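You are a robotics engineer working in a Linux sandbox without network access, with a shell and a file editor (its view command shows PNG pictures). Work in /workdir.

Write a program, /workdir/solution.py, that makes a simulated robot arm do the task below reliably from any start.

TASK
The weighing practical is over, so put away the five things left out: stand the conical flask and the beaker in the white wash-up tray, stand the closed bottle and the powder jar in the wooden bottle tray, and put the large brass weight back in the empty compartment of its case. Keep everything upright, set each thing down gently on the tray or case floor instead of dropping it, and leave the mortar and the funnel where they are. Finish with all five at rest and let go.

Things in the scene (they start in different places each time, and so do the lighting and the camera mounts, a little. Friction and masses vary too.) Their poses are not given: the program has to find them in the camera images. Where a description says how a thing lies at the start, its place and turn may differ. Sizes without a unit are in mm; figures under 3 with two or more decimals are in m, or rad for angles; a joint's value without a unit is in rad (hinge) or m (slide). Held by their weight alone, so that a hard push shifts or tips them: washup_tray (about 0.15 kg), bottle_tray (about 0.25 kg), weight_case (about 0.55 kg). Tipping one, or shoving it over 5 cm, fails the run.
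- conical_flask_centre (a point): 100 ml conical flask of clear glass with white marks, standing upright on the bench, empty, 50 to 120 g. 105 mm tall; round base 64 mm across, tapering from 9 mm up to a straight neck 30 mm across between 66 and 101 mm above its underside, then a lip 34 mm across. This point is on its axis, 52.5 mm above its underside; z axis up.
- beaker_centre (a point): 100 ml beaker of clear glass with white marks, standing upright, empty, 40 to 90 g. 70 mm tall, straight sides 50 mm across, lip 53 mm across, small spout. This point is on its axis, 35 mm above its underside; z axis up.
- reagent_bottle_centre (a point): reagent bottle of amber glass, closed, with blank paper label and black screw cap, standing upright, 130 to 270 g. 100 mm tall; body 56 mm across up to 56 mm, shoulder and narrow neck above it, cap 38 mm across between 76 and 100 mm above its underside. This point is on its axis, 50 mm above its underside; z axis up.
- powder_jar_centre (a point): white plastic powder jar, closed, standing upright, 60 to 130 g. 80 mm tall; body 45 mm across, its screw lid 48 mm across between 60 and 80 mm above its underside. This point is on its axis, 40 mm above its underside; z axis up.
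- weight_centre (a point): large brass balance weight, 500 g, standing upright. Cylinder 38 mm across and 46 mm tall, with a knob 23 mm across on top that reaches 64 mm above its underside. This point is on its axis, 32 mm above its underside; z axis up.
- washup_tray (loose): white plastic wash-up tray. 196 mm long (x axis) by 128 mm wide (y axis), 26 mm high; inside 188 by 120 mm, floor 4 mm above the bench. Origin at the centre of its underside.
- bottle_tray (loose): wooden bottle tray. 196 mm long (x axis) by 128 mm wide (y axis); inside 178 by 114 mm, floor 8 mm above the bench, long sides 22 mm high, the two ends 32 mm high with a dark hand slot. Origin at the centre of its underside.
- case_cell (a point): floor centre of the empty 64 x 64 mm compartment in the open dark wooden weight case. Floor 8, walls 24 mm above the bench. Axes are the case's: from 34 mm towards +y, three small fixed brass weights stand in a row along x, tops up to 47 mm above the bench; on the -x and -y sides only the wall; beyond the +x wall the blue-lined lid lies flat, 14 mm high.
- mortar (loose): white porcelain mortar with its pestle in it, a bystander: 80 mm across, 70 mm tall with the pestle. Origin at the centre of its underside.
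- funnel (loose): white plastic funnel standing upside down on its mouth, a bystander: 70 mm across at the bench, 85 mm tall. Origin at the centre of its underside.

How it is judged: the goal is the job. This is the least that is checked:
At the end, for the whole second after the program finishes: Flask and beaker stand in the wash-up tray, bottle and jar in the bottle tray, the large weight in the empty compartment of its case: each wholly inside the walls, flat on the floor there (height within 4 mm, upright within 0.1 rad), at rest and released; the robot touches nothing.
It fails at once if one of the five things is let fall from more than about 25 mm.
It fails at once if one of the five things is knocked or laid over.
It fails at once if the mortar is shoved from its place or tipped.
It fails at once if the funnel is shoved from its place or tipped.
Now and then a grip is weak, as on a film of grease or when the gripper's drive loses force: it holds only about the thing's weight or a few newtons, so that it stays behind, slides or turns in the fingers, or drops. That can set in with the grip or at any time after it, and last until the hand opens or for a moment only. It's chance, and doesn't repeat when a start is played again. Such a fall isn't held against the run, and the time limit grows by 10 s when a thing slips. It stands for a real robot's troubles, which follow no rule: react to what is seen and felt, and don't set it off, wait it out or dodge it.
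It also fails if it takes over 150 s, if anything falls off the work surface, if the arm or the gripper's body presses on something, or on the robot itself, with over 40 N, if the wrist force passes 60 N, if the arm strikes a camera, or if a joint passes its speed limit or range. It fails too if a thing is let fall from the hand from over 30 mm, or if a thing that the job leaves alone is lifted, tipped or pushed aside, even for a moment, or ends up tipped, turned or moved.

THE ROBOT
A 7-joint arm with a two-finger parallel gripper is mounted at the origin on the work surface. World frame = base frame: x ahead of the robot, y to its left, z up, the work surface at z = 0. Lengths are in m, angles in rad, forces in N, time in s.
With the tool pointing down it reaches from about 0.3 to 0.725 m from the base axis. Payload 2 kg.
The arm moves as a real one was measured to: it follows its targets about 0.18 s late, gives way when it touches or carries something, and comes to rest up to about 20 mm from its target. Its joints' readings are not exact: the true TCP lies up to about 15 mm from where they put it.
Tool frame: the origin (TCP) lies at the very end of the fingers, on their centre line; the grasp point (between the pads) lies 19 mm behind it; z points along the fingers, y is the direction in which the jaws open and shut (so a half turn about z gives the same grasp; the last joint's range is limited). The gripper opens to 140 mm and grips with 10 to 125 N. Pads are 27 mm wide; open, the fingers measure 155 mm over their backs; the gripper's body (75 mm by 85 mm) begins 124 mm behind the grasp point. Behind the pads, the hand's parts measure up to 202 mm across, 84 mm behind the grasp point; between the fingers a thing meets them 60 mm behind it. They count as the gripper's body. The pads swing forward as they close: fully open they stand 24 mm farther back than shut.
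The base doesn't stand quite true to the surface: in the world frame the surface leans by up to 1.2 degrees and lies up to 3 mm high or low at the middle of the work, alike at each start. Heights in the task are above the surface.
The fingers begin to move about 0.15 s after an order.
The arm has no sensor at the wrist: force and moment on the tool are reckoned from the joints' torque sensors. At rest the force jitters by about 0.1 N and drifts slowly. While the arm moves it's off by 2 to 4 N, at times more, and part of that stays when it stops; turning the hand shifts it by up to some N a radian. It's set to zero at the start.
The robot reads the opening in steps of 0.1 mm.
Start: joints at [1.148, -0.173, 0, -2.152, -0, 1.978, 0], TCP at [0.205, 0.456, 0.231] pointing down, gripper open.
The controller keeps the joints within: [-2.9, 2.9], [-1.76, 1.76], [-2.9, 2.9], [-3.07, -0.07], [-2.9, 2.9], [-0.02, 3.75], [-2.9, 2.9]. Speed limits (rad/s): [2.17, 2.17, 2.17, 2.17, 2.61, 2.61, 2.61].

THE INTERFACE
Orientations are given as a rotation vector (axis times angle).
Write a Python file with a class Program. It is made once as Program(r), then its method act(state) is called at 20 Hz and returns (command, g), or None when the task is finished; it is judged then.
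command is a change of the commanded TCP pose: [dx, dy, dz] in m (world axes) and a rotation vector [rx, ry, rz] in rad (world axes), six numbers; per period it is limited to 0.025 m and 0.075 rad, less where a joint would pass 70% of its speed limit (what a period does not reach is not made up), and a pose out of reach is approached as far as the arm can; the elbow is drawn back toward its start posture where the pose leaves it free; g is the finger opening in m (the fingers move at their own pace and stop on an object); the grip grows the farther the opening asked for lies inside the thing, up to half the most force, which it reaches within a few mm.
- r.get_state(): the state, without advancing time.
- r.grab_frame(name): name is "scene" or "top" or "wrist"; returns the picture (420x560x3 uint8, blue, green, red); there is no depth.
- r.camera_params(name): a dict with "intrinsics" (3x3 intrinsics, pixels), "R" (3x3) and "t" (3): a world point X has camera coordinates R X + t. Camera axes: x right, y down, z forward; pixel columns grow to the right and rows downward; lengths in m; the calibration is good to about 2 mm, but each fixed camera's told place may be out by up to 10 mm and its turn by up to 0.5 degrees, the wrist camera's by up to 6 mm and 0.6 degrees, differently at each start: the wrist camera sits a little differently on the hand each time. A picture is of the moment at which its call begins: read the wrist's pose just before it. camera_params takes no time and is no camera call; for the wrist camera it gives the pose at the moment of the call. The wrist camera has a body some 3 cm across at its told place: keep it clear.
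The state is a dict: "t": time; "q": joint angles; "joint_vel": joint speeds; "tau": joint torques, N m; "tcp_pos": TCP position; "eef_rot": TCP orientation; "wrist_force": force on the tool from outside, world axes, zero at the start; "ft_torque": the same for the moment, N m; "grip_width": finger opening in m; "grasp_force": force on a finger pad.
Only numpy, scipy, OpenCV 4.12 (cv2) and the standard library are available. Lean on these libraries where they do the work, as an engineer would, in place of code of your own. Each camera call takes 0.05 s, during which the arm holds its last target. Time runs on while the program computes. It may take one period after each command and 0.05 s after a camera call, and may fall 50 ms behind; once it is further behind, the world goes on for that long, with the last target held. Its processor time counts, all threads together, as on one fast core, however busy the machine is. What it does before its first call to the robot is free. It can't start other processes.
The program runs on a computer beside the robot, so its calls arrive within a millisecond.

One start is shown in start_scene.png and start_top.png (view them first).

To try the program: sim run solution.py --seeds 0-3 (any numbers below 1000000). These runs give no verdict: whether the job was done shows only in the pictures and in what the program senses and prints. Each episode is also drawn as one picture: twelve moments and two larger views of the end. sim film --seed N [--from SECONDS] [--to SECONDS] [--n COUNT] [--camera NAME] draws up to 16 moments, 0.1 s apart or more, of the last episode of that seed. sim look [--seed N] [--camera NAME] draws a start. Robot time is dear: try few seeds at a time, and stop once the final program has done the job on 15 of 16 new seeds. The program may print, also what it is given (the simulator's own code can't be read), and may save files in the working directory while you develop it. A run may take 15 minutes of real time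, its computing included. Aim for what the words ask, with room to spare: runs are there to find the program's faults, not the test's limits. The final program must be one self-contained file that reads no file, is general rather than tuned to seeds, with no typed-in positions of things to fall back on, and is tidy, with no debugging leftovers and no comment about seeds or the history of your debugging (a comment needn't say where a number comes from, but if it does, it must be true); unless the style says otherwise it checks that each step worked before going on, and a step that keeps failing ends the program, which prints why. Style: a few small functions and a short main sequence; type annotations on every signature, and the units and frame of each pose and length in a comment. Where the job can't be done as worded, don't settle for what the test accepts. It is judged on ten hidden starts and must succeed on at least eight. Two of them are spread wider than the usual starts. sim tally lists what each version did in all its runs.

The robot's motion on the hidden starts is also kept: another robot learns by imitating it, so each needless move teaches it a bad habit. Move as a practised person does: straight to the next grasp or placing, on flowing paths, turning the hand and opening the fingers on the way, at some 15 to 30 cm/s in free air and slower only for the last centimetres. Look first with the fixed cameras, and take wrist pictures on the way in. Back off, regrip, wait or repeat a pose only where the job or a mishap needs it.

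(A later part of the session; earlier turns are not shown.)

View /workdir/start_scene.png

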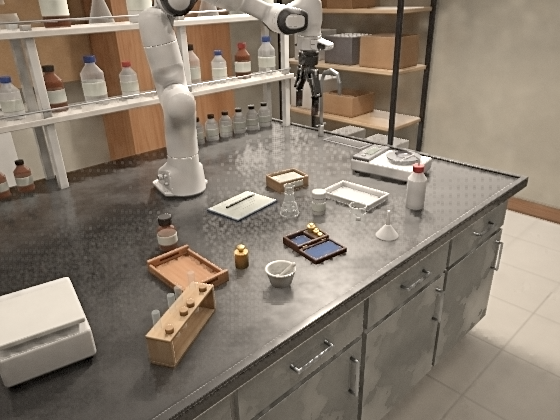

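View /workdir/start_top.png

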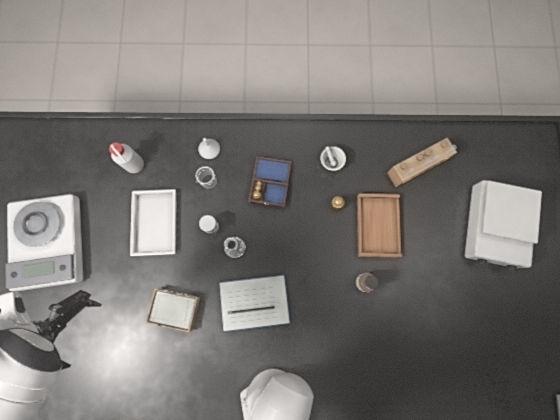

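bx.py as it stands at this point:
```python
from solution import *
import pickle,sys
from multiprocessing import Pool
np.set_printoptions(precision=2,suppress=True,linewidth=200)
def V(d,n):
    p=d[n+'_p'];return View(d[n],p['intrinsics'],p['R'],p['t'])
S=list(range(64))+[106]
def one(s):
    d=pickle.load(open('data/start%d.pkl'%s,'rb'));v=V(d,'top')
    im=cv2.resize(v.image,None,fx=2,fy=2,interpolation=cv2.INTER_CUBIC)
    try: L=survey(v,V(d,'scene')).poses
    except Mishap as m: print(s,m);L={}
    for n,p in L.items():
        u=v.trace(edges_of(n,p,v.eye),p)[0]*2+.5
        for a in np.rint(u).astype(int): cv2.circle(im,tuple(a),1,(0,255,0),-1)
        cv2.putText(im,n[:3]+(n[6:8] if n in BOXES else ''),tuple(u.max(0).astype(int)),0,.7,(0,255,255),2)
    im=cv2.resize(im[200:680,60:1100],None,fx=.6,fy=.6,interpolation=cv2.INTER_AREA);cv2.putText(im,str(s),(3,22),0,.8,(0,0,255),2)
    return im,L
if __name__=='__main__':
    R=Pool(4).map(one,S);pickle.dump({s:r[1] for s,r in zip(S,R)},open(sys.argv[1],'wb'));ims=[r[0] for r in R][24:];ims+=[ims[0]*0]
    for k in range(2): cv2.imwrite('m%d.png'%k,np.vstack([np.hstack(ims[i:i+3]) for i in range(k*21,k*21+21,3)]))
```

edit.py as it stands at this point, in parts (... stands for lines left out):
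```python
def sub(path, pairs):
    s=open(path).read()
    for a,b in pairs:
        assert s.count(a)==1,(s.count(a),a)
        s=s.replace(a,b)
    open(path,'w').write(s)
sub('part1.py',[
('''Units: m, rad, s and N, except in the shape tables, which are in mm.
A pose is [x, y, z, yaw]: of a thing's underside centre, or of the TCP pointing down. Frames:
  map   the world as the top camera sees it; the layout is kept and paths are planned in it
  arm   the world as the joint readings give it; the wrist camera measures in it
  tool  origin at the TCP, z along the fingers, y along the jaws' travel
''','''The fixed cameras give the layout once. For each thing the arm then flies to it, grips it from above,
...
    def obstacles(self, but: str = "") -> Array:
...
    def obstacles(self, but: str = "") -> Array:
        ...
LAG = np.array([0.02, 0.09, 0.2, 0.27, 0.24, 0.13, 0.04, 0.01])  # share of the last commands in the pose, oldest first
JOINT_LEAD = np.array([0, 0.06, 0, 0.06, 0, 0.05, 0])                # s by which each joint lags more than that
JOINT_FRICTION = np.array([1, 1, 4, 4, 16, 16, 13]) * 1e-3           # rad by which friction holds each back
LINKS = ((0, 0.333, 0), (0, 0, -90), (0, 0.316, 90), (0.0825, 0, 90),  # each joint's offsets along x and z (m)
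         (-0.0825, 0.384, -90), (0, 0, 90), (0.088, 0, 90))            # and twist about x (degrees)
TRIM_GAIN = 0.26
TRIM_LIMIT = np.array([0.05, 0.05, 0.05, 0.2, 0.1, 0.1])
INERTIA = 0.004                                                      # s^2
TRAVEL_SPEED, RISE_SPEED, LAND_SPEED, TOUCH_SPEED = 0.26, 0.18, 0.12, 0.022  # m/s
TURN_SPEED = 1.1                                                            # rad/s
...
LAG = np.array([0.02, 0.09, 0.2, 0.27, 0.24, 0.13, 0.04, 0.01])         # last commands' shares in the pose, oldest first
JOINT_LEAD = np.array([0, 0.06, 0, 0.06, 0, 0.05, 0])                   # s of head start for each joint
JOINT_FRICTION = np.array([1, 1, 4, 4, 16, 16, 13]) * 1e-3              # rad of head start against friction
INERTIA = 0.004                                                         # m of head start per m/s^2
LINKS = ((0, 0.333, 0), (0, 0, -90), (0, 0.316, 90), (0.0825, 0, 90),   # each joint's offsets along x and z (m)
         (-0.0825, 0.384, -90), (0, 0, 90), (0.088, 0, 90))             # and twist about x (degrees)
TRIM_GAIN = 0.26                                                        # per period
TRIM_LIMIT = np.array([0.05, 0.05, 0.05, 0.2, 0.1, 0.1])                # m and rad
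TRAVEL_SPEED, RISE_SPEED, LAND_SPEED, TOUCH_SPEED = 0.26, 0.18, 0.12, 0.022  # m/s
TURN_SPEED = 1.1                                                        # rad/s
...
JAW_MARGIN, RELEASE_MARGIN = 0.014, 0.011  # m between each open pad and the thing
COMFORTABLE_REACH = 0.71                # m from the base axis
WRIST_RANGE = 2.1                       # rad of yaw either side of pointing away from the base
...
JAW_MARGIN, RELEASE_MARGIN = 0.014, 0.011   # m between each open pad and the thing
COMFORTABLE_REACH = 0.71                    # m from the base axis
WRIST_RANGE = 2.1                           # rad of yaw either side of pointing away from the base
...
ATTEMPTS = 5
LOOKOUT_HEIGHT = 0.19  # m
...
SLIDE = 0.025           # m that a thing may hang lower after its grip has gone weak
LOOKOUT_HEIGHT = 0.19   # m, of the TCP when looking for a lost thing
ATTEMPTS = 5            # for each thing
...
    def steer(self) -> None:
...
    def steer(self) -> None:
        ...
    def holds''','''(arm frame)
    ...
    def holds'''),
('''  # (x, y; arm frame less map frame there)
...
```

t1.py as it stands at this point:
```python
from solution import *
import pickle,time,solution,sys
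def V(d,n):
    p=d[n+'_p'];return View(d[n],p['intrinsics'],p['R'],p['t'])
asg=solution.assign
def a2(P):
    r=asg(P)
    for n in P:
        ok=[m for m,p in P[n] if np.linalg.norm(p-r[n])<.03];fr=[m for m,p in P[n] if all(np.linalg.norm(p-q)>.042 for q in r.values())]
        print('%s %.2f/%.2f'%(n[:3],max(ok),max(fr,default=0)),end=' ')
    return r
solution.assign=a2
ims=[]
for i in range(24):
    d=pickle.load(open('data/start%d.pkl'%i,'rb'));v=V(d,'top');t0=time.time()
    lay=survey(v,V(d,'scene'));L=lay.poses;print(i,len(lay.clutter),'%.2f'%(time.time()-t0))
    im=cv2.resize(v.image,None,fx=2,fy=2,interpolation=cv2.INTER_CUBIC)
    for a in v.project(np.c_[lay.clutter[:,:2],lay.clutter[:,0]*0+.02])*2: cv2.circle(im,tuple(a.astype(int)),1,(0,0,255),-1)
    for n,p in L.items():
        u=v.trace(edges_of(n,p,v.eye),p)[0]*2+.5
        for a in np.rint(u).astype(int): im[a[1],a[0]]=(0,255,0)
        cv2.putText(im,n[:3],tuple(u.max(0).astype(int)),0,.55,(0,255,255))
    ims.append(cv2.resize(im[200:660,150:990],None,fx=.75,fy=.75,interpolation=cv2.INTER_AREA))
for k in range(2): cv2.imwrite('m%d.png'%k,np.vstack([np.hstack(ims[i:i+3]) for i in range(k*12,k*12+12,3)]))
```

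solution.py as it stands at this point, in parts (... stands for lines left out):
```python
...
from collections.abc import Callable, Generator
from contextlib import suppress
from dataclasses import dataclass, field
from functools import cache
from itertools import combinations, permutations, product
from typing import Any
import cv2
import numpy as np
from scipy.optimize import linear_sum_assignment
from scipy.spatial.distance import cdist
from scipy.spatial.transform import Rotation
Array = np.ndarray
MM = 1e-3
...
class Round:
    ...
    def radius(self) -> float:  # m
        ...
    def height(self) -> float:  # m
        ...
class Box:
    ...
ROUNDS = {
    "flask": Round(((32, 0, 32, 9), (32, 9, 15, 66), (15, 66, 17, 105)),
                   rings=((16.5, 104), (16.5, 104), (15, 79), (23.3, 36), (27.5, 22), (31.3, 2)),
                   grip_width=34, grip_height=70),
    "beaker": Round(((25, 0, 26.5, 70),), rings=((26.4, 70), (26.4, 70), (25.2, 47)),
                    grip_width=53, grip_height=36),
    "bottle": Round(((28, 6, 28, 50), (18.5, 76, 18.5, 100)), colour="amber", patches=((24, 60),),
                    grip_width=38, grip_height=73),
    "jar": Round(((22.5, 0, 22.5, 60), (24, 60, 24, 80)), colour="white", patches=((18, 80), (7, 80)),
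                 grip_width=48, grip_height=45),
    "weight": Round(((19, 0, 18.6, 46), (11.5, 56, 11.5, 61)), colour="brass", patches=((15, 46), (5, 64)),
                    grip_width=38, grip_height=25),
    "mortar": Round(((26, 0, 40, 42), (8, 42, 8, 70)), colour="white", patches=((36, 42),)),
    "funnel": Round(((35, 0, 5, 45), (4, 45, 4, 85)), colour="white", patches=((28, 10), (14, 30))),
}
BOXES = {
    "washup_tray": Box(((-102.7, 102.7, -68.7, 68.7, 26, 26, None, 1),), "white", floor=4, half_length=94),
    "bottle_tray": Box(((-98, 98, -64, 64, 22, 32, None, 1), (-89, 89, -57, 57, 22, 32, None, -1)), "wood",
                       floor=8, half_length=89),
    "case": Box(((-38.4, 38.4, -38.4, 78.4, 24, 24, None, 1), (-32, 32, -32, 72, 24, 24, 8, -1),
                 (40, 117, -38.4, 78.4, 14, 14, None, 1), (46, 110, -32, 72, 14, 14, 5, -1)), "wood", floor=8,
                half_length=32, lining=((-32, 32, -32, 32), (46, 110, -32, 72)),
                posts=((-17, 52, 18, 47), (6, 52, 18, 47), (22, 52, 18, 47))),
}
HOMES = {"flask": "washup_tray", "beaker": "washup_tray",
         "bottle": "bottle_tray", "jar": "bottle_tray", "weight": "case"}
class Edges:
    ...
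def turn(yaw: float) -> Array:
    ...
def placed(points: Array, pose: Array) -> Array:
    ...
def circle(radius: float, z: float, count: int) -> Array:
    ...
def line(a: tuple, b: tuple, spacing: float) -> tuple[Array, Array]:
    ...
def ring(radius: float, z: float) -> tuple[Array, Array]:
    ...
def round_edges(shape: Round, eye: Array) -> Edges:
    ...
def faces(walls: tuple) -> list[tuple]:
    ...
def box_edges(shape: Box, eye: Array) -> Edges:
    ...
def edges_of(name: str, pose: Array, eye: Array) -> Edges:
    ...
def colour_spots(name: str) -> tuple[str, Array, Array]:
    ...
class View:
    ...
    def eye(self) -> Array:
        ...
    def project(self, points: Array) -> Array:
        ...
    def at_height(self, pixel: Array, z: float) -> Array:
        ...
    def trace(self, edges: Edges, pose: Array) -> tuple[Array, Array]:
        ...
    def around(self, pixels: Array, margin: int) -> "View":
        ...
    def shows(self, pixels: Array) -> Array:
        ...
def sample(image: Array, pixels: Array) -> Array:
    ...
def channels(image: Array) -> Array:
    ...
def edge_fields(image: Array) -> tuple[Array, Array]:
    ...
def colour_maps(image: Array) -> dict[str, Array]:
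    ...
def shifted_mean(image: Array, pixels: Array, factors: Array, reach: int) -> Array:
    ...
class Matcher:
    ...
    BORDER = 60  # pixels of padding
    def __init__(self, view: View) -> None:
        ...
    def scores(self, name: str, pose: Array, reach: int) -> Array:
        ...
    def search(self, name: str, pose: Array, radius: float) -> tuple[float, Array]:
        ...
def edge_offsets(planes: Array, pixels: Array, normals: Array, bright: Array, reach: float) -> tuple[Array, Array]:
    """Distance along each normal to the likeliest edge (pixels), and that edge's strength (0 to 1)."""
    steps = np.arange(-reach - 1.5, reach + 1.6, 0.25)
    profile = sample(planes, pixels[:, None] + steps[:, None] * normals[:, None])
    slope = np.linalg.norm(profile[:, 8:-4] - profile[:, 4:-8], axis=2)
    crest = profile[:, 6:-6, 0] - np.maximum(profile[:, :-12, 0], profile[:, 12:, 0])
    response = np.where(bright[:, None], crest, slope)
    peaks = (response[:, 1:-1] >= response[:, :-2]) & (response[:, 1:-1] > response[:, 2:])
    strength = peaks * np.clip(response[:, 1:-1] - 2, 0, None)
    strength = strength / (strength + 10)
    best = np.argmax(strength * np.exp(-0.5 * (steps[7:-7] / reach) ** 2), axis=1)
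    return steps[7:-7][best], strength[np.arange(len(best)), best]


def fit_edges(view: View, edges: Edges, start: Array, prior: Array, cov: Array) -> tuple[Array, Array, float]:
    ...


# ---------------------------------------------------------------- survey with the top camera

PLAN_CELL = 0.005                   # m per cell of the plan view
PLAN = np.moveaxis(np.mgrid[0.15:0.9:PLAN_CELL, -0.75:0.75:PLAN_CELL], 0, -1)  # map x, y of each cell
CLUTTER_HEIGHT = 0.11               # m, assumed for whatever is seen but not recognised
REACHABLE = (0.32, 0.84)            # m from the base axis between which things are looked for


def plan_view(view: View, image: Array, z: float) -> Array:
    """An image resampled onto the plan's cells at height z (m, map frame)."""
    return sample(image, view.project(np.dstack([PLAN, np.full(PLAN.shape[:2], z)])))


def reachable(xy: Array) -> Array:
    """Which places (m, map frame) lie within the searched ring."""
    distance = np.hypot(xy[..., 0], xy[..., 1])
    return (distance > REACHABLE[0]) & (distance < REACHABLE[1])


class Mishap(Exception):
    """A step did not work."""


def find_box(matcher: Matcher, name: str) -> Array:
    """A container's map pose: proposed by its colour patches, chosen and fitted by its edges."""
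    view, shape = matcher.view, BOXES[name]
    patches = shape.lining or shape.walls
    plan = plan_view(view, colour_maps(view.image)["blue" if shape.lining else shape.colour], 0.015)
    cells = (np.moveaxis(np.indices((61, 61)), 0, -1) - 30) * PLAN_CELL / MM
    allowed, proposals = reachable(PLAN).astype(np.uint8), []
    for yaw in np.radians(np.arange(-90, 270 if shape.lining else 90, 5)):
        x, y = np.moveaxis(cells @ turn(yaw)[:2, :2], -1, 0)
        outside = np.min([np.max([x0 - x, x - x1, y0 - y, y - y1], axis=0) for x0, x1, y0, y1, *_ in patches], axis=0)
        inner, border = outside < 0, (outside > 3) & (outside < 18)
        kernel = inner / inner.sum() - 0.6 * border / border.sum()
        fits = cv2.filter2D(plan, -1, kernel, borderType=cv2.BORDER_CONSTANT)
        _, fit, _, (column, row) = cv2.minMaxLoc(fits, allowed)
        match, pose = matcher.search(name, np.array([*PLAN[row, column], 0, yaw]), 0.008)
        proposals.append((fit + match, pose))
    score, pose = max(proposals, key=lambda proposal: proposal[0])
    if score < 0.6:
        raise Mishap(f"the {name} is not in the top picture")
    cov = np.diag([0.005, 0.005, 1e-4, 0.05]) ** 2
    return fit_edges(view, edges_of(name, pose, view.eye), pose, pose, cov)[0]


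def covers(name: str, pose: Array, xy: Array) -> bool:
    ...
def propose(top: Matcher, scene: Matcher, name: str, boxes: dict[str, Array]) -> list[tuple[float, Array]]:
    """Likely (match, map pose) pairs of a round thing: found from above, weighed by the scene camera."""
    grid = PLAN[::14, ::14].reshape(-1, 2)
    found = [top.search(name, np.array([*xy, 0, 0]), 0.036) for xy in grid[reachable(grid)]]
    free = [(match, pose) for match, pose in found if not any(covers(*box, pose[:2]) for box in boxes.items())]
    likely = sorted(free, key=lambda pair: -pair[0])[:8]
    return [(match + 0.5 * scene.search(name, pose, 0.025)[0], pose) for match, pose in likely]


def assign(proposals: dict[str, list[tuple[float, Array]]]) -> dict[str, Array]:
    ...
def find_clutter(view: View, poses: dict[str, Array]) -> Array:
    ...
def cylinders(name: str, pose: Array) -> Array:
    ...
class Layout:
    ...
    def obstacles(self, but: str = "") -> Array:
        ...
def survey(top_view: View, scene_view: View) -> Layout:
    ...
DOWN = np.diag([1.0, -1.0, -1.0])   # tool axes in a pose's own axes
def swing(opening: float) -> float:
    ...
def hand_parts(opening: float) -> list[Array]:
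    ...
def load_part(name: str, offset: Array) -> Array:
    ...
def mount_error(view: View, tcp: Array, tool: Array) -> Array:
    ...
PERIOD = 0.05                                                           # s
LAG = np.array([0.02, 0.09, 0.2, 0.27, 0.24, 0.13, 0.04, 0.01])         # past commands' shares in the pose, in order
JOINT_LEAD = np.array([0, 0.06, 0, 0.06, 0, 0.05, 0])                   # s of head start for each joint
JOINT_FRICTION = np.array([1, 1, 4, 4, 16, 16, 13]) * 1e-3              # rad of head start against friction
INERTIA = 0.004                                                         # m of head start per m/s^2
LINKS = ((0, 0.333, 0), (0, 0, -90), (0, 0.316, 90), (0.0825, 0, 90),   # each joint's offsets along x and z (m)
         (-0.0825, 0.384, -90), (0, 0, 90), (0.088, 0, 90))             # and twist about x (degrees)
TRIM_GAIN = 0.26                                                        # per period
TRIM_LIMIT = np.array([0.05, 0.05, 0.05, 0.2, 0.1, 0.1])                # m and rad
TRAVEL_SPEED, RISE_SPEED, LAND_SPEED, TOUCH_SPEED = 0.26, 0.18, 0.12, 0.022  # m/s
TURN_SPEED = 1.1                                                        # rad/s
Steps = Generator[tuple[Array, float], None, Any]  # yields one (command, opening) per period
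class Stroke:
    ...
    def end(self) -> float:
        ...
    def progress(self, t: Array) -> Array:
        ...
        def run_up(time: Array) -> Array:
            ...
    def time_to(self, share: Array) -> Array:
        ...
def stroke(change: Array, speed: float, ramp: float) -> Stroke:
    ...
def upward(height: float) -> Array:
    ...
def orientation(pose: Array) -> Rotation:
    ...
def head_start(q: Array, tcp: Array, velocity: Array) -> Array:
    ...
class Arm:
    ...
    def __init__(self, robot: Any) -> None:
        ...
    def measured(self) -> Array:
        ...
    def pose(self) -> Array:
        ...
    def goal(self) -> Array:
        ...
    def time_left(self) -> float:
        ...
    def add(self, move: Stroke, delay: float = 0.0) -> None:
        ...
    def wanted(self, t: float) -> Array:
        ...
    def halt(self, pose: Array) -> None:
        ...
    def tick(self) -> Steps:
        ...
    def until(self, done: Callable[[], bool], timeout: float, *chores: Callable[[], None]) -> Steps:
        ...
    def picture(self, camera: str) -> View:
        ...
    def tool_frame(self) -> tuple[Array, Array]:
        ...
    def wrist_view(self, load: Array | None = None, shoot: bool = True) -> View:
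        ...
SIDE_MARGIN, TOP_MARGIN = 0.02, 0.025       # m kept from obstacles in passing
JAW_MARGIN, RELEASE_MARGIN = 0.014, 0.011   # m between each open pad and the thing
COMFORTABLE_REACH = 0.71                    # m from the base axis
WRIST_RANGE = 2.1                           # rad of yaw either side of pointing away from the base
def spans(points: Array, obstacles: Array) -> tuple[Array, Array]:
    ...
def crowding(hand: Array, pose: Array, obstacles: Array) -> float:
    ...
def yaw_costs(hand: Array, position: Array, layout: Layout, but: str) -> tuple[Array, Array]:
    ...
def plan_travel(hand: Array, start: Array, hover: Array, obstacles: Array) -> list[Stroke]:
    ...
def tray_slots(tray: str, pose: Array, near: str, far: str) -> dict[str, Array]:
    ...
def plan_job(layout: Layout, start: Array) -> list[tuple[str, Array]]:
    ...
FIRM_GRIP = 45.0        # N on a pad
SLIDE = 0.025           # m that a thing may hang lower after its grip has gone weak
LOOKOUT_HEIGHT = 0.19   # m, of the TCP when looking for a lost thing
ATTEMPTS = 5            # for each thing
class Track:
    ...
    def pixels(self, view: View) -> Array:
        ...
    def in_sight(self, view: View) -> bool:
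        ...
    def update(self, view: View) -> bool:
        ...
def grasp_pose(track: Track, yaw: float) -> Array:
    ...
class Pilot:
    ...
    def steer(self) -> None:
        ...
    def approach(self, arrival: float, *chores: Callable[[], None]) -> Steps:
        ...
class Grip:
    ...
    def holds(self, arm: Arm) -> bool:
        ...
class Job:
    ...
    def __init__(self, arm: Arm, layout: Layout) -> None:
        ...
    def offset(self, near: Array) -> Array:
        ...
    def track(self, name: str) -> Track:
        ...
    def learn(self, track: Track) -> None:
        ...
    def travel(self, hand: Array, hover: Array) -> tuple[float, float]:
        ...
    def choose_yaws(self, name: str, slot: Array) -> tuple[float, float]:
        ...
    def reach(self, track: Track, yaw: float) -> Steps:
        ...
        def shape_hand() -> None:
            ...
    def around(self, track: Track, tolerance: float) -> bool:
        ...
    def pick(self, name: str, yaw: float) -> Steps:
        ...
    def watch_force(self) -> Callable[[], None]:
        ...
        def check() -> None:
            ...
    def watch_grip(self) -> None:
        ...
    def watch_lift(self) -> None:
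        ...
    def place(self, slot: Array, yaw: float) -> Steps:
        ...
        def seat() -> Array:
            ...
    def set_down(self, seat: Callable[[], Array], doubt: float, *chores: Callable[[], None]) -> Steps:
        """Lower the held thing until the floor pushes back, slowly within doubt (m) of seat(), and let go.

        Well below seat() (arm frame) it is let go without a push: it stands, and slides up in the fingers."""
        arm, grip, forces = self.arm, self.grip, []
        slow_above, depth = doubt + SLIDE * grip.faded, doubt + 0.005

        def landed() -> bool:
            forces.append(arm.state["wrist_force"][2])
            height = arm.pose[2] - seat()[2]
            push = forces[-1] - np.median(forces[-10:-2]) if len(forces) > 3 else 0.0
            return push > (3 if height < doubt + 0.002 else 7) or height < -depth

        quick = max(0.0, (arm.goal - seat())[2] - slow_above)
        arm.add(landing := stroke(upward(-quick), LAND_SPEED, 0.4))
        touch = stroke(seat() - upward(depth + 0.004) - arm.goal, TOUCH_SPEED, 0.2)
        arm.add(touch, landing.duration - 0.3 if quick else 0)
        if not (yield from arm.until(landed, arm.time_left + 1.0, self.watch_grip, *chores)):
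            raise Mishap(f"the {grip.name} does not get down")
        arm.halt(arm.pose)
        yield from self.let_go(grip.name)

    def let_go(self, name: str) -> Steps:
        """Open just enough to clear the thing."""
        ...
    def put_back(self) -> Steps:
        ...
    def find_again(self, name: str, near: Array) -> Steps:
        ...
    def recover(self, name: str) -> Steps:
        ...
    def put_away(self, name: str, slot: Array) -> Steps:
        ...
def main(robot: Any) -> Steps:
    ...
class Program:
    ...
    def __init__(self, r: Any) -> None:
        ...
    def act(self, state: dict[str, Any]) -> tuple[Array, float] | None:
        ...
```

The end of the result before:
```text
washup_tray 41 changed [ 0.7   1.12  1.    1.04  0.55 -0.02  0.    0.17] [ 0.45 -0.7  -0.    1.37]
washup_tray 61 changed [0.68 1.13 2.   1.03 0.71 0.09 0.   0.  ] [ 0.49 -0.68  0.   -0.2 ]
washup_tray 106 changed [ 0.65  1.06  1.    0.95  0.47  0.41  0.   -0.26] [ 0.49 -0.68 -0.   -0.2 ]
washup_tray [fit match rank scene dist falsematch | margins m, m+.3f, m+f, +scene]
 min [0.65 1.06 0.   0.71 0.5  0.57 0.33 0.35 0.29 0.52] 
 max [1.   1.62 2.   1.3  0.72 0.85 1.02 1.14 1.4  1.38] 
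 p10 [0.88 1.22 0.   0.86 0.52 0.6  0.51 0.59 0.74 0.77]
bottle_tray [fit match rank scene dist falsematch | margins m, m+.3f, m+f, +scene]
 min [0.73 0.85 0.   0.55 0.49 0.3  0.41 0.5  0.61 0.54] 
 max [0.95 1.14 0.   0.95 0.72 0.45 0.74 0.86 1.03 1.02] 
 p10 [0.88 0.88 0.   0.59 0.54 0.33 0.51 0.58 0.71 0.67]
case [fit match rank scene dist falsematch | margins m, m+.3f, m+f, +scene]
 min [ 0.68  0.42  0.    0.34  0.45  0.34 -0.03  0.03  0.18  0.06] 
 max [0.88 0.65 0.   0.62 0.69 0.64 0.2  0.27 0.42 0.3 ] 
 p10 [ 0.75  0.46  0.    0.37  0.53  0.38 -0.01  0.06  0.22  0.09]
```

```bash
cd /workdir && python3 - <<'EOF'
exec(open('edit.py').read().split("sub('part1.py'")[0])
sub('part1.py',[('''def find_box(matcher''','''def peaks(fits: Array, count: int, least: float) -> Generator[tuple[float, Array], None, None]:
    """The highest values of a plan view within reach, 0.12 m or more apart, each with its map x, y."""
    allowed = reachable(PLAN).astype(np.uint8)
    for _ in range(count):
        _, fit, _, (column, row) = cv2.minMaxLoc(fits, allowed)
        if fit < least:
            return
        yield fit, PLAN[row, column]
        cv2.circle(allowed, (column, row), round(0.12 / PLAN_CELL), 0, cv2.FILLED)


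def find_box(matcher'''),
('''    allowed, proposals = reachable(PLAN).astype(np.uint8), []
''','''    proposals = []
'''),
('''        fits = cv2.filter2D(plan, -1, kernel, borderType=cv2.BORDER_CONSTANT)
        _, fit, _, (column, row) = cv2.minMaxLoc(fits, allowed)
        match, pose = matcher.search(name, np.array([*PLAN[row, column], 0, yaw]), 0.008)
        proposals.append((fit + match, pose))
    score, pose = max(proposals, key=lambda proposal: proposal[0])
''','''        for fit, xy in peaks(cv2.filter2D(plan, -1, kernel, borderType=cv2.BORDER_CONSTANT), 6, 0.35):
            match, pose = matcher.search(name, np.array([*xy, 0, yaw]), 0.02)
            proposals.append((fit + match, pose))
    score, pose = max(proposals, key=lambda proposal: proposal[0], default=(0.0, None))
'''),
('''    peaks = (response[:, 1:-1] >= response[:, :-2]) & (response[:, 1:-1] > response[:, 2:])
    strength = peaks * ''','''    summits = (response[:, 1:-1] >= response[:, :-2]) & (response[:, 1:-1] > response[:, 2:])
    strength = summits * '''),
])
sub('part2.py',[('''        arm.halt(arm.pose)
        yield from self.let_go(grip.name)
''','''        arm.halt(arm.pose)
        if (arm.pose - seat())[2] > slow_above + 0.006:
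            raise Mishap(f"the {grip.name} met something above the floor")
        yield from self.let_go(grip.name)
''')])
EOF
cat part1.py part2.py > solution.py; cat > bx3.py <<'EOF'
from bx import *
import solution,time
asg=solution.assign;G={}
def a2(P): G['P']=P;return asg(P)
solution.assign=a2
def tot(P):
    r=asg(P);return sum(max(m for m,p in P[n] if p is r[n]) for n in r),r
def two(s):
    d=pickle.load(open('data/start%d.pkl'%s,'rb'));t=time.process_time();L=survey(V(d,'top'),V(d,'scene')).poses;t=time.process_time()-t
    P=G['P'];T,r=tot(P)
    return L,[T-tot({**P,n:[(m,p) for m,p in P[n] if np.linalg.norm(p-r[n])>.042]})[0] for n in ROUNDS],t
if __name__=='__main__':
    R=Pool(2).map(two,S);lay=pickle.load(open('lay0.pkl','rb'));pickle.dump({s:r[0] for s,r in zip(S,R)},open('lay1.pkl','wb'))
    for s,(L,m,t) in zip(S,R):
        for n in L:
            if np.linalg.norm((L[n]-lay[s][n])[:2])>.008: print(s,n,(L[n]-lay[s][n])*1e3)
    M=np.array([r[1] for r in R]);print(list(ROUNDS));print(np.sort(M,0)[:4],np.array(S)[M.argmin(0)],np.median(M,0),np.mean([r[2] for r in R]))
EOF
python3 bx3.py
```

```text
41 washup_tray [   99.92   670.52     0.   -1203.65]
61 washup_tray [216.51 771.62  -0.   192.73]
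106 washup_tray [ -23.62 1091.66    0.    -58.78]
['flask', 'beaker', 'bottle', 'jar', 'weight', 'mortar', 'funnel']
[[0.3  0.29 0.08 0.39 0.47 0.42 0.44]
 [0.34 0.3  0.14 0.4  0.48 0.46 0.45]
 [0.35 0.31 0.17 0.44 0.52 0.47 0.48]
 [0.4  0.33 0.22 0.46 0.53 0.47 0.49]] [45 56 23 39 61 54 21] [0.61 0.52 0.4  0.65 0.87 0.59 0.68] 23.452678191646157
```

```bash
cd /workdir && cat > bx4.py <<'EOF'
import os;os.environ['OPENBLAS_NUM_THREADS']='1'
from bx3 import *
lay=pickle.load(open('lay1.pkl','rb'));ims=[];rows=[]
def three(s):
    d=pickle.load(open('data/start%d.pkl'%s,'rb'));t=time.process_time();L=survey(V(d,'top'),V(d,'scene')).poses;t=time.process_time()-t
    P=G['P'];fr=max([(m,p) for m,p in P['bottle'] if all(np.linalg.norm((p-L[n])[:2])>.042 for n in ROUNDS)],key=lambda x:x[0],default=(0,L['bottle']));tr=max(m for m,p in P['bottle'] if np.linalg.norm(p-L['bottle'])<.01)
    col=[]
    for p in (L['bottle'],fr[1]):
        for c in('top','scene'):
            v=V(d,c);u=v.project(p[:3]+[0,0,.05]);z=3.5;col.append(cv2.warpAffine(v.image,np.array([[z,0,90-z*u[0]],[0,z,90-z*u[1]]]),(180,180),flags=cv2.INTER_CUBIC))
    return tr-fr[0],s,tr,fr,t,np.vstack(col)
R=sorted(Pool(4).map(three,S),key=lambda r:r[0])
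for r in R[:10]: print(r[:5])
print(sorted(round(r[2],2) for r in R)[:10])
cv2.imwrite('m.png',np.hstack([r[5] for r in R[:10]]))
EOF
python3 bx4.py
```

View /workdir/m.png

```text
(0.08338437974452972, 23, 0.4817202091217041, (0.3983358293771744, array([0.72, 0.48, 0.  , 0.  ])), 1.2753914599999998)
(0.13919303938746452, 52, 0.5119931437075138, (0.3728001043200493, array([0.72, 0.47, 0.  , 0.  ])), 1.3251667780000016)
(0.1734437644481659, 62, 0.6982746124267578, (0.5248308479785919, array([0.71, 0.47, 0.  , 0.  ])), 1.2694895669999973)
(0.21703698486089706, 41, 0.5560683384537697, (0.3390313535928726, array([0.7 , 0.47, 0.  , 0.  ])), 1.3111773209999988)
(0.23660025000572205, 13, 0.5242159515619278, (0.28761570155620575, array([0.27, 0.26, 0.  , 0.  ])), 1.308983547)
(0.2445531189441681, 27, 0.6896407008171082, (0.44508758187294006, array([0.72, 0.48, 0.  , 0.  ])), 1.2645955129999997)
(0.2729841060936451, 39, 0.7122840136289597, (0.43929990753531456, array([ 0.67, -0.41,  0.  ,  0.  ])), 1.3396246909999991)
(0.27714673429727554, 25, 0.5720963925123215, (0.29494965821504593, array([ 0.67, -0.42,  0.  ,  0.  ])), 1.3114167290000003)
(0.28436004370450974, 46, 0.6161904558539391, (0.3318304121494293, array([0.73, 0.48, 0.  , 0.  ])), 1.3305131439999993)
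(0.28684934973716736, 50, 0.809778481721878, (0.5229291319847107, array([0.71, 0.47, 0.  , 0.  ])), 1.2930131849999995)
[0.43, 0.48, 0.51, 0.52, 0.56, 0.56, 0.56, 0.57, 0.57, 0.57]
```

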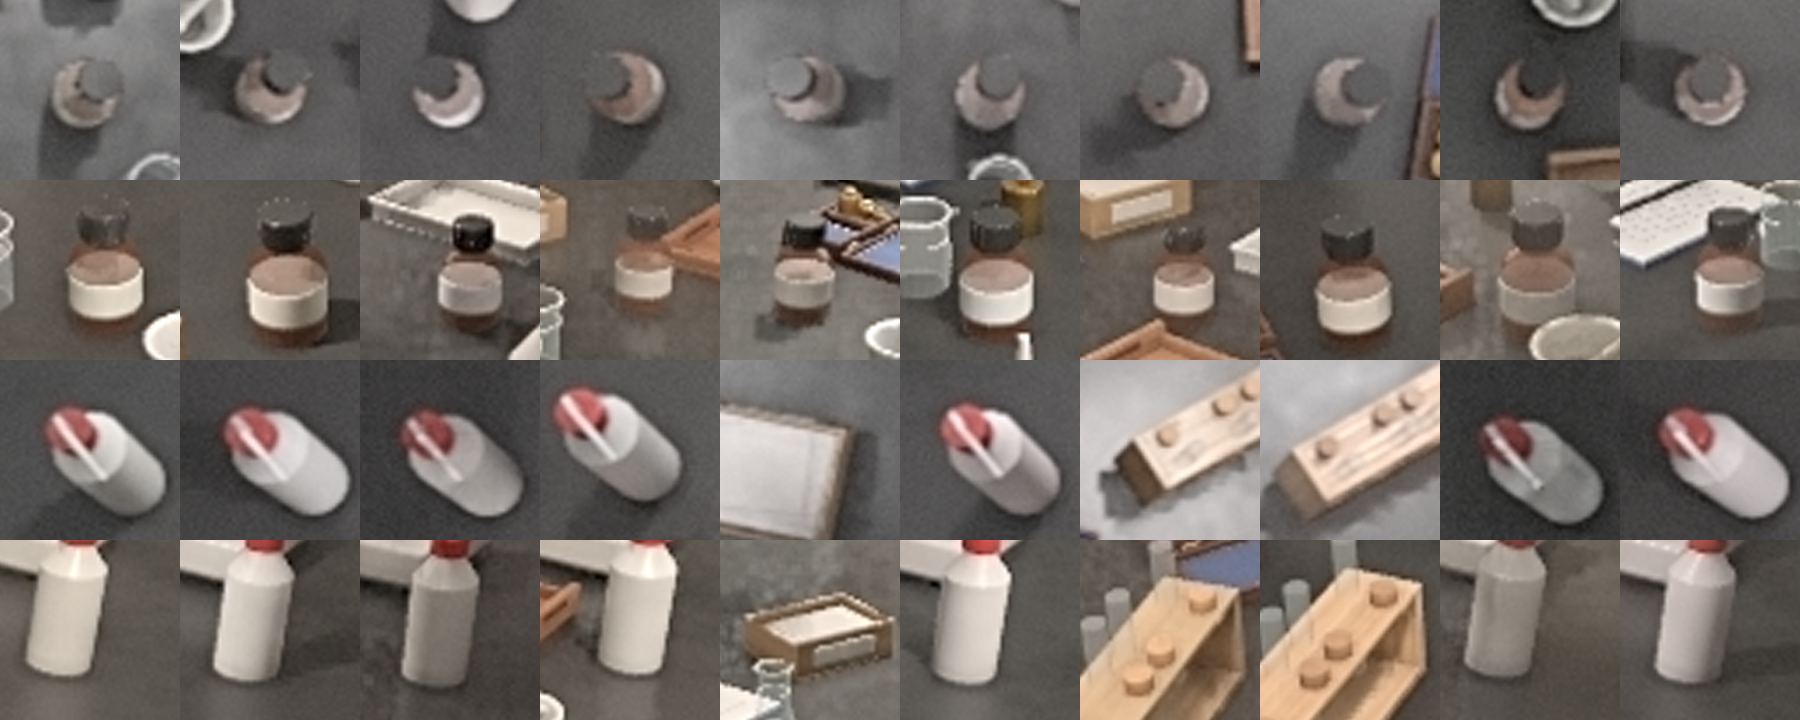

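```bash
cd /workdir && python3 - <<'EOF'
exec(open('edit.py').read().split("sub('part1.py'")[0])
sub('part1.py',[('''class Mishap(''','''def overreach(pose: Array) -> float:
    """What a match loses for lying at a map pose that the arm could not get to."""
    return 4 * max(0.0, np.hypot(*pose[:2]) - 0.75)


class Mishap('''),
('proposals.append((fit + match, pose))','proposals.append((fit + match - overreach(pose), pose))'),
('''    free = [(match, pose) for match, pose in found if not any(covers(*box, pose[:2]) for box in boxes.items())]
''','''    free = [(match - overreach(pose) * (name in HOMES), pose) for match, pose in found
            if not any(covers(*box, pose[:2]) for box in boxes.items())]
'''),
('REACHABLE = (0.32, 0.84)            #','SEARCHED = (0.32, 0.84)             #'),
('(distance > REACHABLE[0]) & (distance < REACHABLE[1])','(distance > SEARCHED[0]) & (distance < SEARCHED[1])'),
('def reachable(','def searched('),('= reachable(PLAN)','= searched(PLAN)'),('grid[reachable(grid)]','grid[searched(grid)]'),
('''values of a plan view within reach,''','''values of a plan view in the searched ring,'''),
])
EOF
cat part1.py part2.py > solution.py; export OPENBLAS_NUM_THREADS=1; cp lay1.pkl lay0.pkl; python3 bx3.py; python3 - <<'EOF'
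import pickle,numpy as np
L=pickle.load(open('/workdir/lay1.pkl','rb'))
for n in L[0]: d=[np.hypot(*l[n][:2]) for l in L.values()];print(n,'%.3f %.3f'%(min(d),max(d)))
EOF
awk 'length>120' solution.py; python3 - <<'EOF'
import sys;sys.path.insert(0,'/workdir')
from bx import *
L=pickle.load(open('lay1.pkl','rb'));ims=[]
for s in S[24:]:
    v=V(pickle.load(open('data/start%d.pkl'%s,'rb')),'top');p=L[s]['flask'];u=v.project(p[:3]+[0,0,.05]);z=4
    o=cv2.warpAffine(v.image,np.array([[z,0,85-z*u[0]],[0,z,85-z*u[1]]]),(170,170),flags=cv2.INTER_CUBIC)
    for x in np.rint((v.project(placed(np.vstack([circle(16.5,104,14),circle(31,2,14)])*MM,p))-u)*z+85).astype(int): cv2.circle(o,tuple(x),1,(0,255,0),-1)
    ims.append(o)
cv2.imwrite('m.png',np.vstack([np.hstack(ims[i:i+10]) for i in range(0,40,10)]))
EOF
```

View /workdir/m.png

```text
['flask', 'beaker', 'bottle', 'jar', 'weight', 'mortar', 'funnel']
[[0.23 0.32 0.22 0.5  0.48 0.42 0.44]
 [0.29 0.32 0.24 0.5  0.52 0.46 0.45]
 [0.33 0.33 0.25 0.51 0.58 0.47 0.48]
 [0.37 0.39 0.31 0.52 0.58 0.47 0.49]] [ 1 55 52 39 50 54 21] [0.63 0.62 0.49 0.66 0.95 0.59 0.68] 1.2882159046153845
washup_tray 0.504 0.717
bottle_tray 0.496 0.724
case 0.451 0.692
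flask 0.418 0.729
beaker 0.415 0.716
bottle 0.417 0.709
jar 0.419 0.718
weight 0.424 0.715
mortar 0.694 0.862
funnel 0.692 0.833
```

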